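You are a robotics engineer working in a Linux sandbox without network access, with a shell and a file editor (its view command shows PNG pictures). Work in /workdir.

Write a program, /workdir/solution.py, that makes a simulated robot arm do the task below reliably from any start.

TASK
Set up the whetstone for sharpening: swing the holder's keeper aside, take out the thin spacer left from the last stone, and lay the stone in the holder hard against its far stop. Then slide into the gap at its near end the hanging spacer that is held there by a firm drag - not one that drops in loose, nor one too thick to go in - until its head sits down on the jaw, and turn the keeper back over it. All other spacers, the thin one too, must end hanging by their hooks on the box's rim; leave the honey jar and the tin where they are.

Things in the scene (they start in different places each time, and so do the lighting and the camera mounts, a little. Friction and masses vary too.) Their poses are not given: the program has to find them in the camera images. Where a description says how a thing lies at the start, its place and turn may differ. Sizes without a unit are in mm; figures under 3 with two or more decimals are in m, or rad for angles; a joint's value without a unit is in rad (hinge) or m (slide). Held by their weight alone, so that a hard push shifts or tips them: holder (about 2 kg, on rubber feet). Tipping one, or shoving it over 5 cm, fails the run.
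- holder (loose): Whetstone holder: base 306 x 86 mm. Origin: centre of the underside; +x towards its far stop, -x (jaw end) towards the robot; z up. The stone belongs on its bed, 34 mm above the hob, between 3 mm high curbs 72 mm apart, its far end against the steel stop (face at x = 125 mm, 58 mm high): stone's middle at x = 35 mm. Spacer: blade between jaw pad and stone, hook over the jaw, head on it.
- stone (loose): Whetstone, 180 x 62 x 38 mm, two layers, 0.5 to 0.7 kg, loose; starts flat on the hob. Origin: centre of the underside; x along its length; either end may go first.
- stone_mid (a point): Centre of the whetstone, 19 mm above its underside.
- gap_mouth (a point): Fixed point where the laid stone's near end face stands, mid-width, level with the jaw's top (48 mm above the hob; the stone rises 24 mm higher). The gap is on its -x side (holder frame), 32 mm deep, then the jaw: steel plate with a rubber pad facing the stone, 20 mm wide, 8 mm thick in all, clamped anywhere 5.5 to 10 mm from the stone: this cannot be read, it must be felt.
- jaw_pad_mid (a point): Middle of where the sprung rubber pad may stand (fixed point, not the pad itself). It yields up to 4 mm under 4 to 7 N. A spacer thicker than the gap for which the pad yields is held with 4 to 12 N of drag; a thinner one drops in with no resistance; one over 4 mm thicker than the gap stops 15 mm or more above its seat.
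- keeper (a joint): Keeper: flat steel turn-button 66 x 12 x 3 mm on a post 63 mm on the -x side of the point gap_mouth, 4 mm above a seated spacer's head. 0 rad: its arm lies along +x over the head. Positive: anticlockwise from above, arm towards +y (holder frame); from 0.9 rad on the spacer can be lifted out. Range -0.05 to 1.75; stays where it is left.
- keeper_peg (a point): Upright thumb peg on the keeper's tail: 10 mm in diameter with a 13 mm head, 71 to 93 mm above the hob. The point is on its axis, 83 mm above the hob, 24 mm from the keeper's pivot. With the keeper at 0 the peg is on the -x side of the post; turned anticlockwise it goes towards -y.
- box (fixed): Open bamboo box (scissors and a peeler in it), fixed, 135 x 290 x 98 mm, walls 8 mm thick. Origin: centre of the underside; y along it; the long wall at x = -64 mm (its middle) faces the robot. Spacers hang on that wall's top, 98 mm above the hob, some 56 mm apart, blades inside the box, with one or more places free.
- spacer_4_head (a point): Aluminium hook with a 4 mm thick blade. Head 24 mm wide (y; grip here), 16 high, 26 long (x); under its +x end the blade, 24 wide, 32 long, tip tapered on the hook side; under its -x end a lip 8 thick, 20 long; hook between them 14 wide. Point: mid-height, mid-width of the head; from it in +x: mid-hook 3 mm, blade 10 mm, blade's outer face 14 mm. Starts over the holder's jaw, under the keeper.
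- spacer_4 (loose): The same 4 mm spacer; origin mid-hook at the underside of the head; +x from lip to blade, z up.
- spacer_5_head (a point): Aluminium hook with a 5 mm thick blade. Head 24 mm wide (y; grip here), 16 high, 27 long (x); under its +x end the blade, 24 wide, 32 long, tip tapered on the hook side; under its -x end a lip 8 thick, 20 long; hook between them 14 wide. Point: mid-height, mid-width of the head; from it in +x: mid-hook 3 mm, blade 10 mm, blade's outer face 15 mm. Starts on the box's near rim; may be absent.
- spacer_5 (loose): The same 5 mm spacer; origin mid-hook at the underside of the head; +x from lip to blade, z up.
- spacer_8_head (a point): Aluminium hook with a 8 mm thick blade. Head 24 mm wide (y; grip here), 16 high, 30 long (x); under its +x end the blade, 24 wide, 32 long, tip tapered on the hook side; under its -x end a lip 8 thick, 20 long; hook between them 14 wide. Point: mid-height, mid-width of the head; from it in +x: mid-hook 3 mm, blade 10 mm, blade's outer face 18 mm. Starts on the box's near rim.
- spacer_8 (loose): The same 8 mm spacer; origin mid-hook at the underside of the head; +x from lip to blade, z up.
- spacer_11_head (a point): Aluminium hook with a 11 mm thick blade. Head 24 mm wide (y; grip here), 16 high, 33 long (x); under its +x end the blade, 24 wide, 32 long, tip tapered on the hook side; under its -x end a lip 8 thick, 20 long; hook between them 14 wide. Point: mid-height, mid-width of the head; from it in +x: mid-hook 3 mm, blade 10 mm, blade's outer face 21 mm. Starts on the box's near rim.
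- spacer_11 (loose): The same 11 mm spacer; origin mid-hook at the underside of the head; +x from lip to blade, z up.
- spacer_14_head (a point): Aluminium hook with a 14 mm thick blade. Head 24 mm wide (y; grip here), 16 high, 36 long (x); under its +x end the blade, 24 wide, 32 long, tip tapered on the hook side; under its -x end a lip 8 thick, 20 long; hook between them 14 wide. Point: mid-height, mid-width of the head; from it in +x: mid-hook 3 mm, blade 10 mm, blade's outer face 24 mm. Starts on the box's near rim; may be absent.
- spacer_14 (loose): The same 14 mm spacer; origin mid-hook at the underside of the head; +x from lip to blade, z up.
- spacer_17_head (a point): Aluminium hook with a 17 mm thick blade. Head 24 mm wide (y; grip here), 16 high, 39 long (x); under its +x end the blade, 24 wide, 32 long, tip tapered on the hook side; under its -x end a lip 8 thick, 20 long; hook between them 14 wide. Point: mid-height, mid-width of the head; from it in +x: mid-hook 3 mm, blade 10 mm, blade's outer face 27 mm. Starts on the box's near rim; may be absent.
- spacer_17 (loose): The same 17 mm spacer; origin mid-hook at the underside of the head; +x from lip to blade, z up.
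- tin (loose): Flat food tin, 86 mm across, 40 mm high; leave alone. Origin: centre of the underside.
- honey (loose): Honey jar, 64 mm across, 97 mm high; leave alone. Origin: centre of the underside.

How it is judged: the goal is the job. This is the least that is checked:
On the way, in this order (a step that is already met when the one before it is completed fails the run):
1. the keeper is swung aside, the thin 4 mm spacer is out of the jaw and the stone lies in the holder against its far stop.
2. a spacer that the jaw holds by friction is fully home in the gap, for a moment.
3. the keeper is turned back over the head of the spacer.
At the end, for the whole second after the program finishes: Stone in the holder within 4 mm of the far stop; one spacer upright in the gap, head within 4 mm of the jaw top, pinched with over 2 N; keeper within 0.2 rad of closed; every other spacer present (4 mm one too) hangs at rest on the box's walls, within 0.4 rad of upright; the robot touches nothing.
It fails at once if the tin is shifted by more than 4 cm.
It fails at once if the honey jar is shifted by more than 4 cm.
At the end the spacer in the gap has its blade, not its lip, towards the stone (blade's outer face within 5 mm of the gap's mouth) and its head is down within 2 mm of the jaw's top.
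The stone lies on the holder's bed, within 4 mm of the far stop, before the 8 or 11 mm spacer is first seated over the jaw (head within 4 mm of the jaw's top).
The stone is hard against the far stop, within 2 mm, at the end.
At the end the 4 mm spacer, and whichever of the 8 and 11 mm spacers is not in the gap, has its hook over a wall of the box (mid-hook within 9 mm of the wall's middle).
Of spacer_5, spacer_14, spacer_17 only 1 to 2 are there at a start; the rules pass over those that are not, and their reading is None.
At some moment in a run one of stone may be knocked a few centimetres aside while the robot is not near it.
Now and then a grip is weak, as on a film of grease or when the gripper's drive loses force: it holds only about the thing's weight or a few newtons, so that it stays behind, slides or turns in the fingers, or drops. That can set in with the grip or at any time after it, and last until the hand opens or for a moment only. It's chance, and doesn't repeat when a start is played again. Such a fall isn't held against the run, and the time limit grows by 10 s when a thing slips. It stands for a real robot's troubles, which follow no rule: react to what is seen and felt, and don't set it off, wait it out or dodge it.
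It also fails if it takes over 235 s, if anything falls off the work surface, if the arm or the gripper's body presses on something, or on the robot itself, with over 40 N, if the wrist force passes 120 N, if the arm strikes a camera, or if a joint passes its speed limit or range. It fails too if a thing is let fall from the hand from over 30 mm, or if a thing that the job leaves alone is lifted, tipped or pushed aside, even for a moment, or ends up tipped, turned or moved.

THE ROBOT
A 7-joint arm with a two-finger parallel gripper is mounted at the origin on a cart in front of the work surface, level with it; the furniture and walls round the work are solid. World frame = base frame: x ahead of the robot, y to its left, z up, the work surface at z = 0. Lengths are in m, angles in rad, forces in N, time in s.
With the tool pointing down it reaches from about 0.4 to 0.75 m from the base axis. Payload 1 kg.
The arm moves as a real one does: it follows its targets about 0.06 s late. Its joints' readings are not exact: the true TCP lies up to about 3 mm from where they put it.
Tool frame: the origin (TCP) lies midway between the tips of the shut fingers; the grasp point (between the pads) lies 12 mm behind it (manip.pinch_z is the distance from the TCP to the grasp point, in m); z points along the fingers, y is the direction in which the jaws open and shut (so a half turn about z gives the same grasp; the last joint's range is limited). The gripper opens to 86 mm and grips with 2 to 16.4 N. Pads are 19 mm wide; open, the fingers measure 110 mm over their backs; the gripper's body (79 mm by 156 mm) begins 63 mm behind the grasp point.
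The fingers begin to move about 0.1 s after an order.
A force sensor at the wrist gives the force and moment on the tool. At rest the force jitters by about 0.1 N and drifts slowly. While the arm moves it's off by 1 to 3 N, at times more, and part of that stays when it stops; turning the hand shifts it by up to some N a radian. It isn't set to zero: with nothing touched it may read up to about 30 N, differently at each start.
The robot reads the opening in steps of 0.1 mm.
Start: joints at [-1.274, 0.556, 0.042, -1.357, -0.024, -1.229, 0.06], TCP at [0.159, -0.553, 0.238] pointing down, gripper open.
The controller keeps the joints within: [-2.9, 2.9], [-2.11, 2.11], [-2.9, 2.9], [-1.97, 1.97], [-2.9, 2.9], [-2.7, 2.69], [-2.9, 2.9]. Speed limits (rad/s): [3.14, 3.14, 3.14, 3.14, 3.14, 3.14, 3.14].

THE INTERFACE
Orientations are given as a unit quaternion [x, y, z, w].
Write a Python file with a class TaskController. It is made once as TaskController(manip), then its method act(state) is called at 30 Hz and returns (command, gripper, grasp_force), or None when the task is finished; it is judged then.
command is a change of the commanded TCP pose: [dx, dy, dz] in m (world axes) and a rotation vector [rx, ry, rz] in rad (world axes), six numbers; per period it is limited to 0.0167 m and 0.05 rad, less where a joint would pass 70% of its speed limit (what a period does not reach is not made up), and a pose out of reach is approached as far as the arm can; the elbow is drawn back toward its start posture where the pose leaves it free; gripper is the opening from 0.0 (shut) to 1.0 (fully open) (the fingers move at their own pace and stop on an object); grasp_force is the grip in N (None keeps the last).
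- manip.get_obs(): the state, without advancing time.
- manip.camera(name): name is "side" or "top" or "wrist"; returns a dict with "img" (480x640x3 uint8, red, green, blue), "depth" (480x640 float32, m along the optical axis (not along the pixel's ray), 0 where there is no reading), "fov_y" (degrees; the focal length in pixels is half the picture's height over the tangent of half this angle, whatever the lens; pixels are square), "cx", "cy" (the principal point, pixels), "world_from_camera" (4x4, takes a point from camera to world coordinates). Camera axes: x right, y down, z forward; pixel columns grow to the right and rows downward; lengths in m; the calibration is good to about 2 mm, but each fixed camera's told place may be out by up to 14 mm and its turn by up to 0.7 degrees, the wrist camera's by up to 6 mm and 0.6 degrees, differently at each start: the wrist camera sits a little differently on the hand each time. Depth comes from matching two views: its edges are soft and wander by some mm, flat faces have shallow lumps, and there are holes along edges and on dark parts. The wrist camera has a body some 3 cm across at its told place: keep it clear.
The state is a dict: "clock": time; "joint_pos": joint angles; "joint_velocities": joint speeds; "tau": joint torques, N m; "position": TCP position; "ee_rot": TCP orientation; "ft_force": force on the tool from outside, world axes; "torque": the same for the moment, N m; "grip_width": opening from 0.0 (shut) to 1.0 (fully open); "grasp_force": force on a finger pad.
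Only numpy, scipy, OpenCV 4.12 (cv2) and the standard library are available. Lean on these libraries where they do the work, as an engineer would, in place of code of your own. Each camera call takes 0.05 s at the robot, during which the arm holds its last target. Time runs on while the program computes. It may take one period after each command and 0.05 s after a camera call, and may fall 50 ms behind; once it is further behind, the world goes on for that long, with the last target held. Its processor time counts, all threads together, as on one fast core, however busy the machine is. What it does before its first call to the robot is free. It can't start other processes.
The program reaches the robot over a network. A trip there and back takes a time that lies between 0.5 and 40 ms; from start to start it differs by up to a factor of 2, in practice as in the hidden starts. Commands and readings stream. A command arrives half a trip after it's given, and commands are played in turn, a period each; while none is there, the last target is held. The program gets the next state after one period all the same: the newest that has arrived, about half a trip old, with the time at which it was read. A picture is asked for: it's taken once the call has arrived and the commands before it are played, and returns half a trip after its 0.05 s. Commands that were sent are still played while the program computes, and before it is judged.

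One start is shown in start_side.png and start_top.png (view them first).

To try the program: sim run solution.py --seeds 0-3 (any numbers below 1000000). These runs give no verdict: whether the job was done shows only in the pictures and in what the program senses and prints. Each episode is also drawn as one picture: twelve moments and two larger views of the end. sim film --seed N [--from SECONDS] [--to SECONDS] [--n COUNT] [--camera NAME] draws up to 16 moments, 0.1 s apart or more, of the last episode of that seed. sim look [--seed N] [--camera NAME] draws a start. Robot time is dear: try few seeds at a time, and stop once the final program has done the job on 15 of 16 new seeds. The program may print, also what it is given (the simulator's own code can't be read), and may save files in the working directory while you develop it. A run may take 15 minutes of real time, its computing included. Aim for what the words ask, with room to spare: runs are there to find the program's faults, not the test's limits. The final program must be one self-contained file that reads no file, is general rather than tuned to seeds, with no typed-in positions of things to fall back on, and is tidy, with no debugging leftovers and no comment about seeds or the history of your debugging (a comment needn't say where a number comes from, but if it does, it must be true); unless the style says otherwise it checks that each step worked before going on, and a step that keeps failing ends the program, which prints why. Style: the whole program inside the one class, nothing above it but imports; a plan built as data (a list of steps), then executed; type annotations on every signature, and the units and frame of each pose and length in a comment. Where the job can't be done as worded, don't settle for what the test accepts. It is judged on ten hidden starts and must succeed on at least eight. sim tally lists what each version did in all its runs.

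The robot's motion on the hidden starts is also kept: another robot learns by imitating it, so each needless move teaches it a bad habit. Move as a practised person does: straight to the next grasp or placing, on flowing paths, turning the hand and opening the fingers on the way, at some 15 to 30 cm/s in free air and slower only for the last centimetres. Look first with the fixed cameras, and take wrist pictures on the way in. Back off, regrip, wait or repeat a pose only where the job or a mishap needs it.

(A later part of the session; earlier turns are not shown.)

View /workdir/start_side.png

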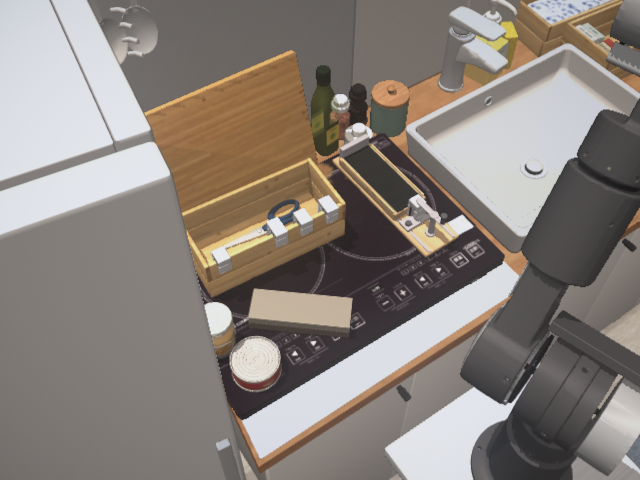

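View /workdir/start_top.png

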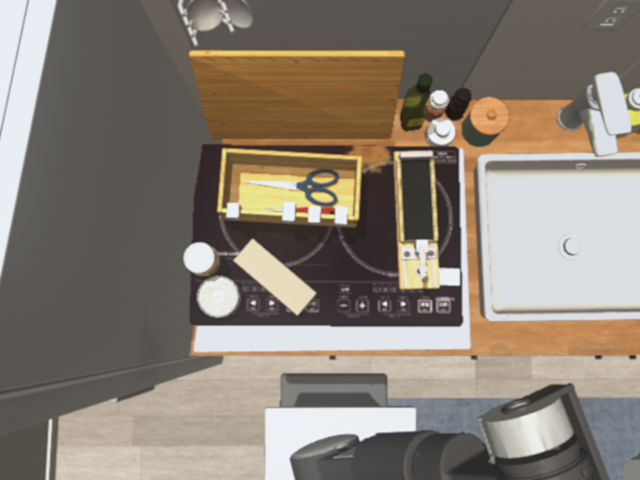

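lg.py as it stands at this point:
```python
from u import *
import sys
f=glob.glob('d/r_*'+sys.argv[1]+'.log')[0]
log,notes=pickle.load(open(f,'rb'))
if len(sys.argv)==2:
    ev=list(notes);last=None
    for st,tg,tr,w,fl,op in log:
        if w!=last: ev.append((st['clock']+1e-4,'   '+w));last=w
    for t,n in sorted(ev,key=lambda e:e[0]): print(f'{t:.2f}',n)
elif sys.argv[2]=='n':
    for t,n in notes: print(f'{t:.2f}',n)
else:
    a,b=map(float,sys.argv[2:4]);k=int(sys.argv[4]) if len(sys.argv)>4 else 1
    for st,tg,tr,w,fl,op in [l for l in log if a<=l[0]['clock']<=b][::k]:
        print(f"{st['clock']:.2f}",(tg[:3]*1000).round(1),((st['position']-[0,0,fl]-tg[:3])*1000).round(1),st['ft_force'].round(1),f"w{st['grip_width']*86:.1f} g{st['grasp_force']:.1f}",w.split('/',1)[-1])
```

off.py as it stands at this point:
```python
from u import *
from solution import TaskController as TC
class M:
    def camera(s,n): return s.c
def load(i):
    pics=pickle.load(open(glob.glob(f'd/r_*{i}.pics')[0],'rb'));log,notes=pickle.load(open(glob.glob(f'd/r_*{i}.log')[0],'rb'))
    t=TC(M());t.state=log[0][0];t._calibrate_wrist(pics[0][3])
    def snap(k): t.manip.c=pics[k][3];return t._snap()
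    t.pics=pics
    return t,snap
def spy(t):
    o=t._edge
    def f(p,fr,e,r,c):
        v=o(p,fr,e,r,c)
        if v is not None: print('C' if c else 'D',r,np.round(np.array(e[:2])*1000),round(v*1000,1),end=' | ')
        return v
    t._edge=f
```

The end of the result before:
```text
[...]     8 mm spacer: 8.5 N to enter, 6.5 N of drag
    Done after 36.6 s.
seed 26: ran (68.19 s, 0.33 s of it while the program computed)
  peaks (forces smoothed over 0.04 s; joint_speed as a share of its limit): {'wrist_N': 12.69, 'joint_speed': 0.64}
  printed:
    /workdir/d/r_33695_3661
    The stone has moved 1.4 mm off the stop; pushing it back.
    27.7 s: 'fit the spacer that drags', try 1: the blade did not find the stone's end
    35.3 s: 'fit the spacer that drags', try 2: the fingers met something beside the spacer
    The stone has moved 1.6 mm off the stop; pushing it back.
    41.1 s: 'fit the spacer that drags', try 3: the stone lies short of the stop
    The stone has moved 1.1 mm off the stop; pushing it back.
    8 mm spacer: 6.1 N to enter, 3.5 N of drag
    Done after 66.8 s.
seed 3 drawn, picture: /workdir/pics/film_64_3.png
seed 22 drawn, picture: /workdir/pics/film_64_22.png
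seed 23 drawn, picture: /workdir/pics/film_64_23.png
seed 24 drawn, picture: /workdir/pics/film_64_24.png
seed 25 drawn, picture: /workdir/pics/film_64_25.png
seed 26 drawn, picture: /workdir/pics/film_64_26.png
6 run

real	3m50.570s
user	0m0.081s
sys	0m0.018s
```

```bash
cd /workdir && python3 lg.py 3610 | awk '$1>20'; python3 lg.py 3610 26.3 30 2;  python3 lg.py 3661 n | grep -E "stone_on|held_sp|plan|holder"; python3 lg.py 3661 25.3 27.8 2; python3 lg.py 3613 n | grep -E "stone_on|held_sp|plan"
```

```text
20.06    lay_stone/release
20.26    lay_stone/go
20.46    lay_stone/approach/go
20.73    lay_stone/approach
20.89 _stone_on_bed [ 0.5521 -0.1414  0.0343  0.0126  0.001   0.0016] [ 0.0361  0.0012  0.0343 -0.0019  0.001   0.0016] home 0.0 stop 0.0007 short -0.0004
20.89    fit_spacer/find_spacer/approach/go
22.06    fit_spacer/find_spacer/approach
22.23 _see_box [ 0.619   0.1096  0.     -0.0684  0.      0.    ] 0.0002
22.23 _see_spacer rim [-0.0647 -0.11    0.0981 -0.      0.      0.    ] [3.5097 3.6293 4.3447]
22.23 _see_spacer rim [-0.0651 -0.0012  0.0978 -0.      0.      0.    ] [11.122  11.0973]
22.23 _see_spacer rim [-0.0648  0.056   0.0977 -0.      0.      0.    ] [4.6811]
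22.23 _see_spacer rim [-0.0647  0.1098  0.098  -0.      0.      0.    ] [7.6028]
22.23    fit_spacer/take/arc_to/go
22.53    fit_spacer/take/arc_to/approach/go
22.66    fit_spacer/take/arc_to/approach
22.82 _see_box [ 0.6191  0.1097  0.     -0.0686  0.      0.    ] 0.0
22.82 _see_spacer rim [-0.0649  0.1106  0.0979  0.0002  0.      0.    ] [7.6028 7.7259]
22.83    fit_spacer/take/go
23.33    fit_spacer/take/feel
23.93    fit_spacer/take/close
24.26    fit_spacer/take/lift/go
24.76    fit_spacer/insert/look_over_gap/arc_to/go
25.76    fit_spacer/insert/look_over_gap/arc_to/approach/go
26.19    fit_spacer/insert/look_over_gap/arc_to/approach
26.36 _see_held_spacer [-0.0002  0.     -0.0025  0.      0.0028  0.    ]
26.36 _see_holder [ 0.516  -0.143   0.      0.0145  0.      0.    ] 0.0
26.36 _stone_on_bed [ 0.5509 -0.1404  0.0345  0.0259  0.0016  0.0038] [0.0349 0.0022 0.0345 0.0114 0.0016 0.0038] home 0.0361 stop None short None
26.36    fit_spacer/insert/press_stone_end/go
26.59    fit_spacer/insert/press_stone_end/feel
28.33    fit_spacer/insert/go
28.49    fit_spacer/insert/look_over_gap/arc_to/approach/go
28.69    fit_spacer/insert/look_over_gap/arc_to/approach
28.86 _see_held_spacer [-0.0057  0.     -0.0031  0.      0.1227  0.    ]
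28.86 _see_holder [ 0.5161 -0.1431  0.      0.0145  0.      0.    ] 0.0
28.86 _stone_on_bed [ 5.519e-01 -1.408e-01  3.450e-02  1.170e-02 -2.000e-04  1.200e-03] [ 0.0359  0.0018  0.0345 -0.0029 -0.0002  0.0012] home 0.0361 stop None short None
28.86    fit_spacer/insert/press_stone_end/go
29.23    fit_spacer/insert/press_stone_end/feel
29.59    recover/go
30.03    
26.32 [ 446.  -140.6  141.3] [10.4 15.5 11.7] [ 3.4 -0.7 -1.4] w24.0 g15.0 insert/look_over_gap/arc_to/approach
26.46 [ 444.9 -143.9  139.5] [4.7 0.1 8.3] [ 2.1 -2.  -0.9] w24.0 g15.0 insert/press_stone_end/go
26.52 [ 444.5 -144.3  135.6] [ 6.3  3.3 10.8] [ 2.7  1.4 -0.5] w24.0 g15.0 insert/press_stone_end/go
26.59 [ 444.1 -144.3  128.3] [ 6.   1.5 14.3] [ 3.4 -0.5  0.4] w24.0 g15.0 insert/press_stone_end/feel
26.66 [ 443.6 -144.4  119.3] [ 3.7 -0.2 16.4] [ 2.4 -0.4  0.2] w24.0 g15.0 insert/press_stone_end/feel
26.73 [ 443.3 -144.4  111.1] [ 2.4  1.5 14.6] [ 2.8  0.1 -0.9] w24.0 g15.0 insert/press_stone_end/feel
26.79 [ 443.3 -144.4  104.8] [ 0.3  1.4 10.8] [ 2.8 -0.  -1.5] w24.0 g15.0 insert/press_stone_end/feel
26.86 [ 443.3 -144.4   99.5] [-1.   0.4  8.3] [ 2.3 -0.5 -0.9] w24.0 g15.0 insert/press_stone_end/feel
26.93 [ 443.4 -144.4   94.4] [-0.6  0.3  7.6] [ 2.8  0.6 -1.1] w24.0 g15.0 insert/press_stone_end/feel
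26.99 [ 443.5 -144.4   90.2] [-0.2 -0.2  6.9] [ 3.4 -0.1 -0.8] w24.0 g15.0 insert/press_stone_end/feel
27.06 [ 443.6 -144.4   87.6] [-0.5 -0.8  4.7] [ 3.1 -0.5 -1. ] w24.0 g15.0 insert/press_stone_end/feel
27.12 [ 443.6 -144.4   86.6] [-1.1 -0.8  1.8] [ 2.5  0.1 -1.1] w24.0 g15.0 insert/press_stone_end/feel
27.19 [ 443.6 -144.4   86.5] [-1.2 -0.9  0. ] [ 2.4 -0.2 -1.3] w24.0 g15.0 insert/press_stone_end/feel
27.26 [ 443.7 -144.4   86.5] [-0.9 -1.  -0.1] [ 2.4 -0.1 -1.3] w24.0 g15.0 insert/press_stone_end/feel
27.32 [ 444.1 -144.4   86.5] [-0.8 -1.1  0. ] [ 2.6 -0.3 -0.8] w24.0 g15.0 insert/press_stone_end/feel
27.39 [ 444.9 -144.4   86.5] [-1.6 -0.5 -0.3] [ 2.4  0.4 -0.9] w24.0 g15.0 insert/press_stone_end/feel
27.46 [ 446.  -144.4   86.5] [-2.1  0.2 -0.3] [ 2.7  0.1 -1.2] w24.0 g15.0 insert/press_stone_end/feel
27.52 [ 447.2 -144.3   86.5] [-3.2  0.4 -0.4] [ 2.5  0.  -1.3] w24.0 g15.0 insert/press_stone_end/feel
27.59 [ 448.4 -144.3   86.5] [-4.8  0.7 -0.8] [ 2.4 -0.  -1.4] w24.0 g15.0 insert/press_stone_end/feel
27.66 [ 449.6 -144.3   86.5] [-4.6  0.7 -0.9] [ 2.4 -0.4 -0.8] w24.0 g15.0 insert/press_stone_end/feel
27.73 [ 450.8 -144.2   86.5] [-3.6  0.3 -0.4] [ 3.1 -0.3 -0.2] w24.0 g15.0 insert/press_stone_end/feel
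27.79 [ 452.  -144.2   86.5] [-3.5  0.  -0. ] [ 2.  -0.1 -0.3] w24.0 g15.0 insert/press_stone_end/feel
27.86 [ 453.2 -144.2   86.5] [-3.5 -0.4  0.1] [ 2.1 -0.4 -0.4] w24.0 g15.0 insert/press_stone_end/feel
27.93 [ 454.4 -144.1   86.5] [-3.  -0.4  0.3] [ 2.6 -0.2 -0.8] w24.0 g15.0 insert/press_stone_end/feel
27.99 [ 455.6 -144.1   86.5] [-2.7 -0.1  0.3] [ 2.2 -0.4 -0.2] w24.0 g16.4 insert/press_stone_end/feel
28.06 [ 456.8 -144.1   86.5] [-3.8 -0.1  0.2] [ 0.4 -0.2  0.7] w24.0 g16.4 insert/press_stone_end/feel
28.12 [ 458.  -144.    86.5] [-4.9 -0.1  0.1] [-1.2 -0.9  1.9] w24.0 g16.4 insert/press_stone_end/feel
28.19 [ 459.2 -144.    86.5] [-6.  -0.1 -0. ] [-2.7 -0.7  3.9] w24.0 g16.4 insert/press_stone_end/feel
28.26 [ 460.4 -144.    86.5] [-7.1 -0.2 -0.1] [-4.6 -0.7  5.1] w24.0 g16.4 insert/press_stone_end/feel
28.32 [ 459.4 -144.    86.5] [-6.  -0.1 -0.1] [-5.5 -0.7  6.4] w24.0 g16.4 insert/go
28.39 [ 458.4 -144.    86.6] [-4.9 -0.1 -0.4] [-5.7 -0.7  6.5] w24.0 g16.4 insert/go
28.46 [ 455.7 -144.1   87. ] [-2.2 -0.  -0.8] [-5.7 -0.4  5.9] w24.0 g16.4 insert/go
28.52 [ 451.7 -144.2   89.1] [ 1.9  0.1 -2.9] [-6.   0.4  6.9] w24.0 g16.4 insert/look_over_gap/arc_to/approach/go
28.59 [ 447.8 -144.3   95.4] [  5.6   0.2 -10. ] [-2.5 -1.3  0.8] w24.0 g16.4 insert/look_over_gap/arc_to/approach/go
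28.66 [ 445.1 -144.4  107.2] [  8.3   2.2 -19.6] [ 1.3 -0.6 -3. ] w24.0 g16.4 insert/look_over_gap/arc_to/approach/go
28.73 [ 443.5 -144.4  121.7] [  9.4   4.2 -24.5] [ 3.1  0.9 -1.6] w24.0 g16.4 insert/look_over_gap/arc_to/approach
28.79 [ 442.7 -144.4  133.2] [  6.2   4.7 -22.3] [2.7 0.1 0.1] w24.0 g16.4 insert/look_over_gap/arc_to/approach
28.86 [ 442.2 -144.5  138.9] [  4.5   4.5 -13.8] [ 1.6 -0.1 -0.5] w24.0 g16.4 insert/press_stone_end/go
28.99 [ 442.4 -144.4  139.2] [ 6.2  3.2 -1.8] [ 4.2 -0.3 -0.1] w24.0 g16.4 insert/press_stone_end/go
29.06 [ 443.2 -144.4  136.2] [1.1 3.2 0.9] [ 0.8  0.8 -1.9] w24.0 g16.4 insert/press_stone_end/go
29.12 [ 444.5 -144.3  131.4] [3.6 0.5 7.6] [ 3.8 -0.5  0.6] w24.0 g16.4 insert/press_stone_end/go
29.19 [ 446.  -144.3  125.6] [ 3.5 -0.4 10.5] [ 2.8  0.2 -0.4] w24.0 g16.4 insert/press_stone_end/go
29.26 [ 447.5 -144.2  119.7] [ 1.2 -0.3 10.3] [ 2.6  0.4 -0.2] w24.0 g16.4 insert/press_stone_end/feel
29.32 [ 448.6 -144.1  114.1] [ 0.6 -0.9 10.3] [ 2.6 -0.3 -0.2] w24.0 g16.4 insert/press_stone_end/feel
29.39 [ 449.1 -144.1  108.6] [ 1.3 -0.5 11.3] [ 2.2  0.1 -0. ] w24.0 g16.4 insert/press_stone_end/feel
29.46 [ 449.4 -144.1  103.3] [ 3.1  0.4 13.1] [2.5 0.5 0.2] w24.0 g16.4 insert/press_stone_end/feel
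29.52 [ 449.5 -144.1   98.1] [ 4.   0.4 13.2] [ 2.7  0.1 -0.6] w24.0 g16.4 insert/press_stone_end/feel
29.59 [ 452.3 -144.7  107. ] [ 0.   0.  -0.2] [-3.3  3.4 22.8] w24.0 g16.5 go
29.66 [ 452.3 -145.1  105.5] [-0.   0.  -0.2] [-3.1  3.5 23.2] w24.0 g16.5 go
29.73 [ 452.3 -145.1  106.9] [-0.3 -0.1 -0.9] [0.2 0.4 0.5] w24.0 g16.4 go
29.79 [ 452.3 -145.1  110.8] [ 0.6 -0.5 -5.3] [1.6 0.4 4.2] w24.0 g16.4 go
29.86 [ 452.3 -145.1  117. ] [ -1.2  -0.1 -11. ] [ 3.3 -0.2 -1. ] w24.0 g16.4 go
29.93 [ 452.3 -145.1  124.5] [ -5.6   0.7 -16.2] [ 3.6 -0.2 -1.8] w24.0 g16.4 go
29.99 [ 445.8 -145.8  115.9] [ 0.  -0.  -0.2] [ 1.2 -0.3 -0.6] w24.0 g16.4 go
2.02 _see_holder [ 0.5585 -0.1942  0.      0.0269  0.      0.    ] -0.0004
2.70 _see_holder [ 0.5575 -0.1961  0.      0.0269  0.      0.    ] -0.0003
6.01 _see_holder [ 0.5598 -0.1954  0.      0.0269  0.      0.    ] -0.0005
9.08 _see_held_spacer [ 0.0013  0.     -0.0032  0.      0.0004  0.    ]
12.37 plan [ 0.     0.     0.013 -0.     0.     0.   ] [ 0.     0.     0.013 -0.     0.     0.   ] 0.0581
20.50 _stone_on_bed [ 0.5953 -0.1944  0.0345  0.0243  0.0027 -0.0009] [ 0.0355  0.0001  0.0345 -0.0026  0.0027 -0.0009] home 0.0 stop -0.0002 short -0.0006
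24.19 _see_held_spacer [-0.0011  0.     -0.0014  0.     -0.002   0.    ]
24.19 _see_holder [ 0.5599 -0.197   0.      0.0269  0.      0.    ] -0.0005
24.19 _stone_on_bed [ 0.5939 -0.1964  0.0346  0.0602 -0.0023 -0.0017] [ 0.034  -0.0003  0.0346  0.0333 -0.0023 -0.0017] home 0.0355 stop None short None
29.04 _see_held_spacer [-0.0153  0.      0.0051  0.      0.667   0.    ]
38.89 _see_held_spacer [-0.0001  0.      0.0009  0.     -0.0025  0.    ]
38.89 _see_holder [ 0.5599 -0.1962  0.      0.0269  0.      0.    ] -0.0005
38.89 _stone_on_bed [ 0.5938 -0.1969  0.0345  0.0528 -0.0006 -0.0015] [ 0.0339 -0.0016  0.0345  0.0259 -0.0006 -0.0015] home 0.0355 stop None short None
41.10 _see_held_spacer [-0.0016  0.      0.0011  0.     -0.0025  0.    ]
41.10 _see_holder [ 0.5599 -0.1961  0.      0.0269  0.      0.    ] -0.0005
41.10 _stone_on_bed [ 5.935e-01 -1.964e-01  3.450e-02  5.250e-02 -1.000e-04 -1.300e-03] [ 0.0336 -0.0012  0.0345  0.0256 -0.0001 -0.0013] home 0.0355 stop None short None
42.89 _see_held_spacer [-0.0011  0.      0.0011  0.     -0.0025  0.    ]
46.10 plan [ 0.     0.     0.013  0.     0.    -0.   ] [ 0.     0.     0.013  0.     0.    -0.   ] 0.0532
51.99 _stone_on_bed [ 0.5948 -0.197   0.0345  0.0305  0.0018 -0.0059] [ 0.0349 -0.0018  0.0345  0.0036  0.0018 -0.0059] home 0.0355 stop -0.0 short 0.0001
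56.38 _see_held_spacer [-0.0015  0.     -0.0026  0.      0.0001  0.    ]
56.38 _see_holder [ 0.5599 -0.1962  0.      0.0269  0.      0.    ] -0.0006
56.38 _stone_on_bed [ 0.5937 -0.1965  0.0346  0.0284  0.0013 -0.0008] [ 0.0338 -0.0013  0.0346  0.0015  0.0013 -0.0008] home 0.0349 stop None short None
58.59 _see_held_spacer [-0.0017  0.     -0.0024  0.      0.0001  0.    ]
58.59 _see_holder [ 0.5599 -0.1964  0.      0.0269  0.      0.    ] -0.0006
58.59 _stone_on_bed [ 0.5934 -0.1966  0.0347  0.0303 -0.001  -0.    ] [ 0.0335 -0.0011  0.0347  0.0034 -0.001  -0.    ] home 0.0349 stop None short None
63.33 _see_holder [ 0.556  -0.196   0.      0.0269  0.      0.    ] -0.0003
66.44 _see_holder [ 0.5584 -0.1962  0.      0.0269  0.      0.    ] -0.0005
25.31 [ 489.9 -199.3   85.4] [-1.8  0.5 -0.2] [ 3.6 -1.4 -3.8] w24.0 g16.4 insert/press_stone_end/feel
25.38 [ 491.1 -199.3   85.4] [-2.7  0.7 -0.2] [ 3.4 -1.6 -3.7] w24.0 g16.4 insert/press_stone_end/feel
25.44 [ 492.3 -199.2   85.4] [-4.5  1.2 -0.7] [ 2.8 -1.6 -3.9] w24.0 g16.4 insert/press_stone_end/feel
25.51 [ 493.5 -199.1   85.4] [-4.5  1.3 -1.1] [ 2.9 -1.7 -4. ] w24.0 g16.4 insert/press_stone_end/feel
25.57 [ 494.7 -199.1   85.4] [-5.   1.1 -0.9] [ 2.2 -1.2 -4.4] w24.0 g16.4 insert/press_stone_end/feel
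25.64 [ 495.9 -199.    85.4] [-6.1  0.9 -0.8] [ 0.8 -0.4 -4. ] w24.0 g16.4 insert/press_stone_end/feel
25.71 [ 497.1 -198.9   85.4] [-7.1  0.8 -0.8] [-0.7  0.3 -3.2] w24.0 g16.4 insert/press_stone_end/feel
25.77 [ 498.3 -198.8   85.4] [-8.2  0.7 -0.8] [-2.2  0.9 -3. ] w24.0 g16.4 insert/press_stone_end/feel
25.84 [ 499.5 -198.8   85.4] [-9.4  0.6 -0.7] [-3.   1.3 -2.9] w24.0 g16.4 insert/press_stone_end/feel
25.91 [ 500.7 -198.7   85.4] [-10.5   0.6  -0.7] [-3.8  1.2 -2.4] w24.0 g16.4 insert/press_stone_end/feel
25.98 [ 501.9 -198.6   85.4] [-10.4   0.3  -0.4] [-3.5  1.2 -2.5] w24.0 g16.4 insert/press_stone_end/feel
26.04 [ 503.1 -198.5   85.4] [-10.6   0.2  -0.2] [-3.7  0.9 -2.2] w24.0 g16.4 insert/press_stone_end/feel
26.11 [ 504.3 -198.5   85.4] [-10.7   0.   -0. ] [-3.6  1.5 -1.2] w24.0 g16.4 insert/press_stone_end/feel
26.18 [ 505.5 -198.4   85.4] [-10.8  -0.1   0.2] [-3.6  1.4 -0.6] w24.0 g16.4 insert/press_stone_end/feel
26.24 [ 506.7 -198.3   85.4] [-10.6  -0.2   0.4] [-4.4  1.4 -0.1] w24.0 g16.4 insert/press_stone_end/feel
26.31 [ 507.9 -198.3   85.4] [-10.2  -0.3   0.5] [-4.1  0.9 -0.1] w24.0 g16.4 insert/press_stone_end/feel
26.38 [ 509.2 -198.2   85.4] [-9.5 -0.4  0.5] [-3.8  1.2 -0.1] w24.0 g16.4 insert/press_stone_end/feel
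26.44 [ 510.4 -198.1   85.4] [-8.5 -0.5  0.6] [-3.1  1.3  1. ] w24.0 g16.4 insert/press_stone_end/feel
26.51 [ 511.6 -198.    85.4] [-7.6 -0.5  0.5] [-2.6  1.3  0.4] w24.0 g16.4 insert/press_stone_end/feel
26.57 [ 512.8 -198.    85.4] [-7.4 -0.5  0.5] [-2.1  1.1  0. ] w24.0 g16.4 insert/press_stone_end/feel
26.64 [ 514.  -197.9   85.4] [-7.2 -0.5  0.4] [-2.   1.4 -0.5] w24.0 g16.4 insert/press_stone_end/feel
26.71 [ 515.2 -197.8   85.4] [-7.  -0.5  0.2] [-2.2  1.3 -0.4] w24.0 g16.4 insert/press_stone_end/feel
26.77 [ 516.4 -197.7   85.4] [-7.  -0.6  0.1] [-2.4  1.  -0.5] w24.0 g16.4 insert/press_stone_end/feel
26.84 [ 517.5 -197.7   85.4] [-7.  -0.6 -0.1] [-2.   0.6 -0.8] w24.0 g16.4 insert/press_stone_end/feel
26.91 [ 518.3 -197.6   85.4] [-6.7 -0.6 -0.2] [-1.9  0.5 -1.4] w24.0 g16.4 insert/press_stone_end/feel
26.98 [ 518.7 -197.6   85.4] [-6.3 -0.6 -0.4] [-2.2 -0.  -1.8] w24.0 g16.4 insert/press_stone_end/feel
27.04 [ 518.8 -197.6   85.4] [-5.9 -0.5 -0.5] [-2.3  0.2 -2.2] w24.0 g16.4 insert/press_stone_end/feel
27.11 [ 518.8 -197.6   85.4] [-5.8 -0.5 -0.5] [-2.5 -0.3 -2.7] w24.0 g16.4 insert/press_stone_end/feel
27.18 [ 518.8 -197.6   85.4] [-5.8 -0.5 -0.4] [-2.4 -0.4 -2.8] w24.0 g16.4 insert/press_stone_end/feel
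27.24 [ 518.8 -197.6   85.4] [-5.8 -0.5 -0.5] [-2.6 -0.5 -2.5] w24.0 g16.4 insert/press_stone_end/feel
27.31 [ 518.8 -197.6   85.4] [-5.8 -0.5 -0.5] [-2.7 -0.7 -2.4] w24.0 g16.4 insert/press_stone_end/feel
27.38 [ 518.8 -197.6   85.4] [-5.8 -0.5 -0.5] [-2.8 -0.8 -2.3] w24.0 g16.4 insert/press_stone_end/feel
27.44 [ 518.8 -197.6   85.4] [-5.8 -0.5 -0.5] [-2.8 -0.9 -2.3] w24.0 g16.4 insert/press_stone_end/feel
27.51 [ 518.8 -197.6   85.4] [-5.8 -0.5 -0.5] [-3.1 -1.2 -2.3] w24.0 g16.4 insert/press_stone_end/feel
27.57 [ 518.8 -197.6   85.4] [-5.7 -0.4 -0.5] [-3.  -1.3 -2.5] w24.0 g16.4 insert/press_stone_end/feel
27.64 [ 518.8 -197.6   85.4] [-5.7 -0.4 -0.5] [-2.9 -1.6 -2.2] w24.0 g16.4 insert/press_stone_end/feel
27.71 [ 513.1 -198.    85.1] [ 0.   0.  -0.2] [-3.  -1.5 -2.3] w24.0 g16.4 go
27.77 [ 513.1 -198.    86.5] [ 0.1  0.  -1.7] [-2.8 -1.4 -0.9] w24.0 g16.4 go
9.90 _see_held_spacer [ 0.003   0.     -0.002   0.     -0.0013  0.    ]
12.68 plan [0.    0.    0.013 0.    0.    0.   ] [0.    0.    0.013 0.    0.    0.   ] 0.0541
19.82 _stone_on_bed [ 0.5927 -0.1275  0.0342 -0.1087  0.0014 -0.0011] [ 0.0363 -0.0004  0.0342 -0.0036  0.0014 -0.0011] home 0.0 stop 0.0004 short -0.0009
23.93 _see_held_spacer [-0.0011  0.     -0.0025  0.      0.0001  0.    ]
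23.93 _stone_on_bed [ 0.5926 -0.1269  0.0345 -0.109  -0.001   0.0022] [ 0.0361  0.0011  0.0345 -0.0039 -0.001   0.0022] home 0.0363 stop None short None
28.57 _see_held_spacer [-0.0012  0.     -0.0025  0.      0.0001  0.    ]
33.61 _see_held_spacer [-0.0043  0.     -0.0027  0.      0.0003  0.    ]
33.61 _stone_on_bed [ 5.844e-01 -1.282e-01  3.450e-02 -1.215e-01 -5.000e-04  1.700e-03] [ 0.0281 -0.002   0.0345 -0.0164 -0.0005  0.0017] home 0.0363 stop None short None
36.02 _see_held_spacer [-0.0047  0.     -0.0025  0.      0.0003  0.    ]
36.02 _stone_on_bed [ 0.592  -0.1283  0.0346 -0.1139 -0.0027  0.002 ] [ 0.0357 -0.0013  0.0346 -0.0088 -0.0027  0.002 ] home 0.0363 stop None short None
```

```bash
cd /workdir && cat pv.py; python3 - <<'E'
from off import *
t,snap=load(3610)
for k,p in enumerate(t.pics): print(k,round(p[1],2),end='; ')
ks=[k for k,p in enumerate(t.pics) if 26<p[1]<29.2];t.held_width=.024;o=[]
for k in ks:
    pic=snap(k);P=t._points_in(pic,pic.hand,(-.04,-.006,-.0),(.04,.006,.03))
    print();print([(round(x*1000),round(np.median(P[abs(P[:,0]-x)<.001,2])*1000,1)) for x in np.arange(-.026,.026,.002) if (abs(P[:,0]-x)<.001).sum()>3])
    o.append(cv2.resize(pic.image[240:480,180:460,::-1],None,fx=2,fy=2))
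cv2.imwrite('o.png',np.hstack(o))
E
```

View /workdir/o.png

```text
from u import *
import sys
pics=pickle.load(open(glob.glob('d/r_*'+sys.argv[1]+'.pics')[0],'rb'))
ids=list(map(int,sys.argv[2:])) or range(2,min(len(pics),18))
ims=[]
for i in ids:
    n,t,w,c=pics[i];im=c['img'][...,::-1].copy();cv2.putText(im,f'{i} {t:.1f} {w}',(5,20),0,.6,(0,255,0),2);ims.append(im)
k=4 if len(ims)>9 else 3
while len(ims)%k: ims.append(ims[0]*0)
im=np.vstack([np.hstack(ims[i:i+k]) for i in range(0,len(ims),k)])
cv2.imwrite('o.png',cv2.resize(im,None,fx=.75,fy=.75,interpolation=cv2.INTER_AREA) if k==4 else im)
0 0.0; 1 0.0; 2 2.02; 3 2.76; 4 6.33; 5 9.22; 6 12.72; 7 14.82; 8 17.46; 9 20.89; 10 22.23; 11 22.82; 12 26.36; 13 28.86; 
[(-24, np.float64(2.4)), (-22, np.float64(4.1)), (-20, np.float64(5.8)), (-18, np.float64(8.1)), (-16, np.float64(10.9)), (-14, np.float64(12.7)), (-12, np.float64(13.2)), (-10, np.float64(13.2)), (-8, np.float64(13.4)), (-6, np.float64(13.4)), (-4, np.float64(13.5)), (-2, np.float64(13.5)), (0, np.float64(13.5)), (2, np.float64(13.6)), (4, np.float64(13.7)), (6, np.float64(13.9)), (8, np.float64(14.0)), (10, np.float64(14.0)), (12, np.float64(13.8)), (14, np.float64(7.4))]

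[(-24, np.float64(4.6)), (-22, np.float64(7.5)), (-20, np.float64(9.7)), (-18, np.float64(12.3)), (-16, np.float64(14.0)), (-14, np.float64(14.2)), (-12, np.float64(13.9)), (-10, np.float64(13.6)), (-8, np.float64(13.3)), (-6, np.float64(13.2)), (-4, np.float64(12.8)), (-2, np.float64(12.7)), (0, np.float64(12.4)), (2, np.float64(12.0)), (4, np.float64(11.8)), (6, np.float64(11.6)), (8, np.float64(11.4)), (10, np.float64(7.8)), (12, np.float64(9.6))]
```

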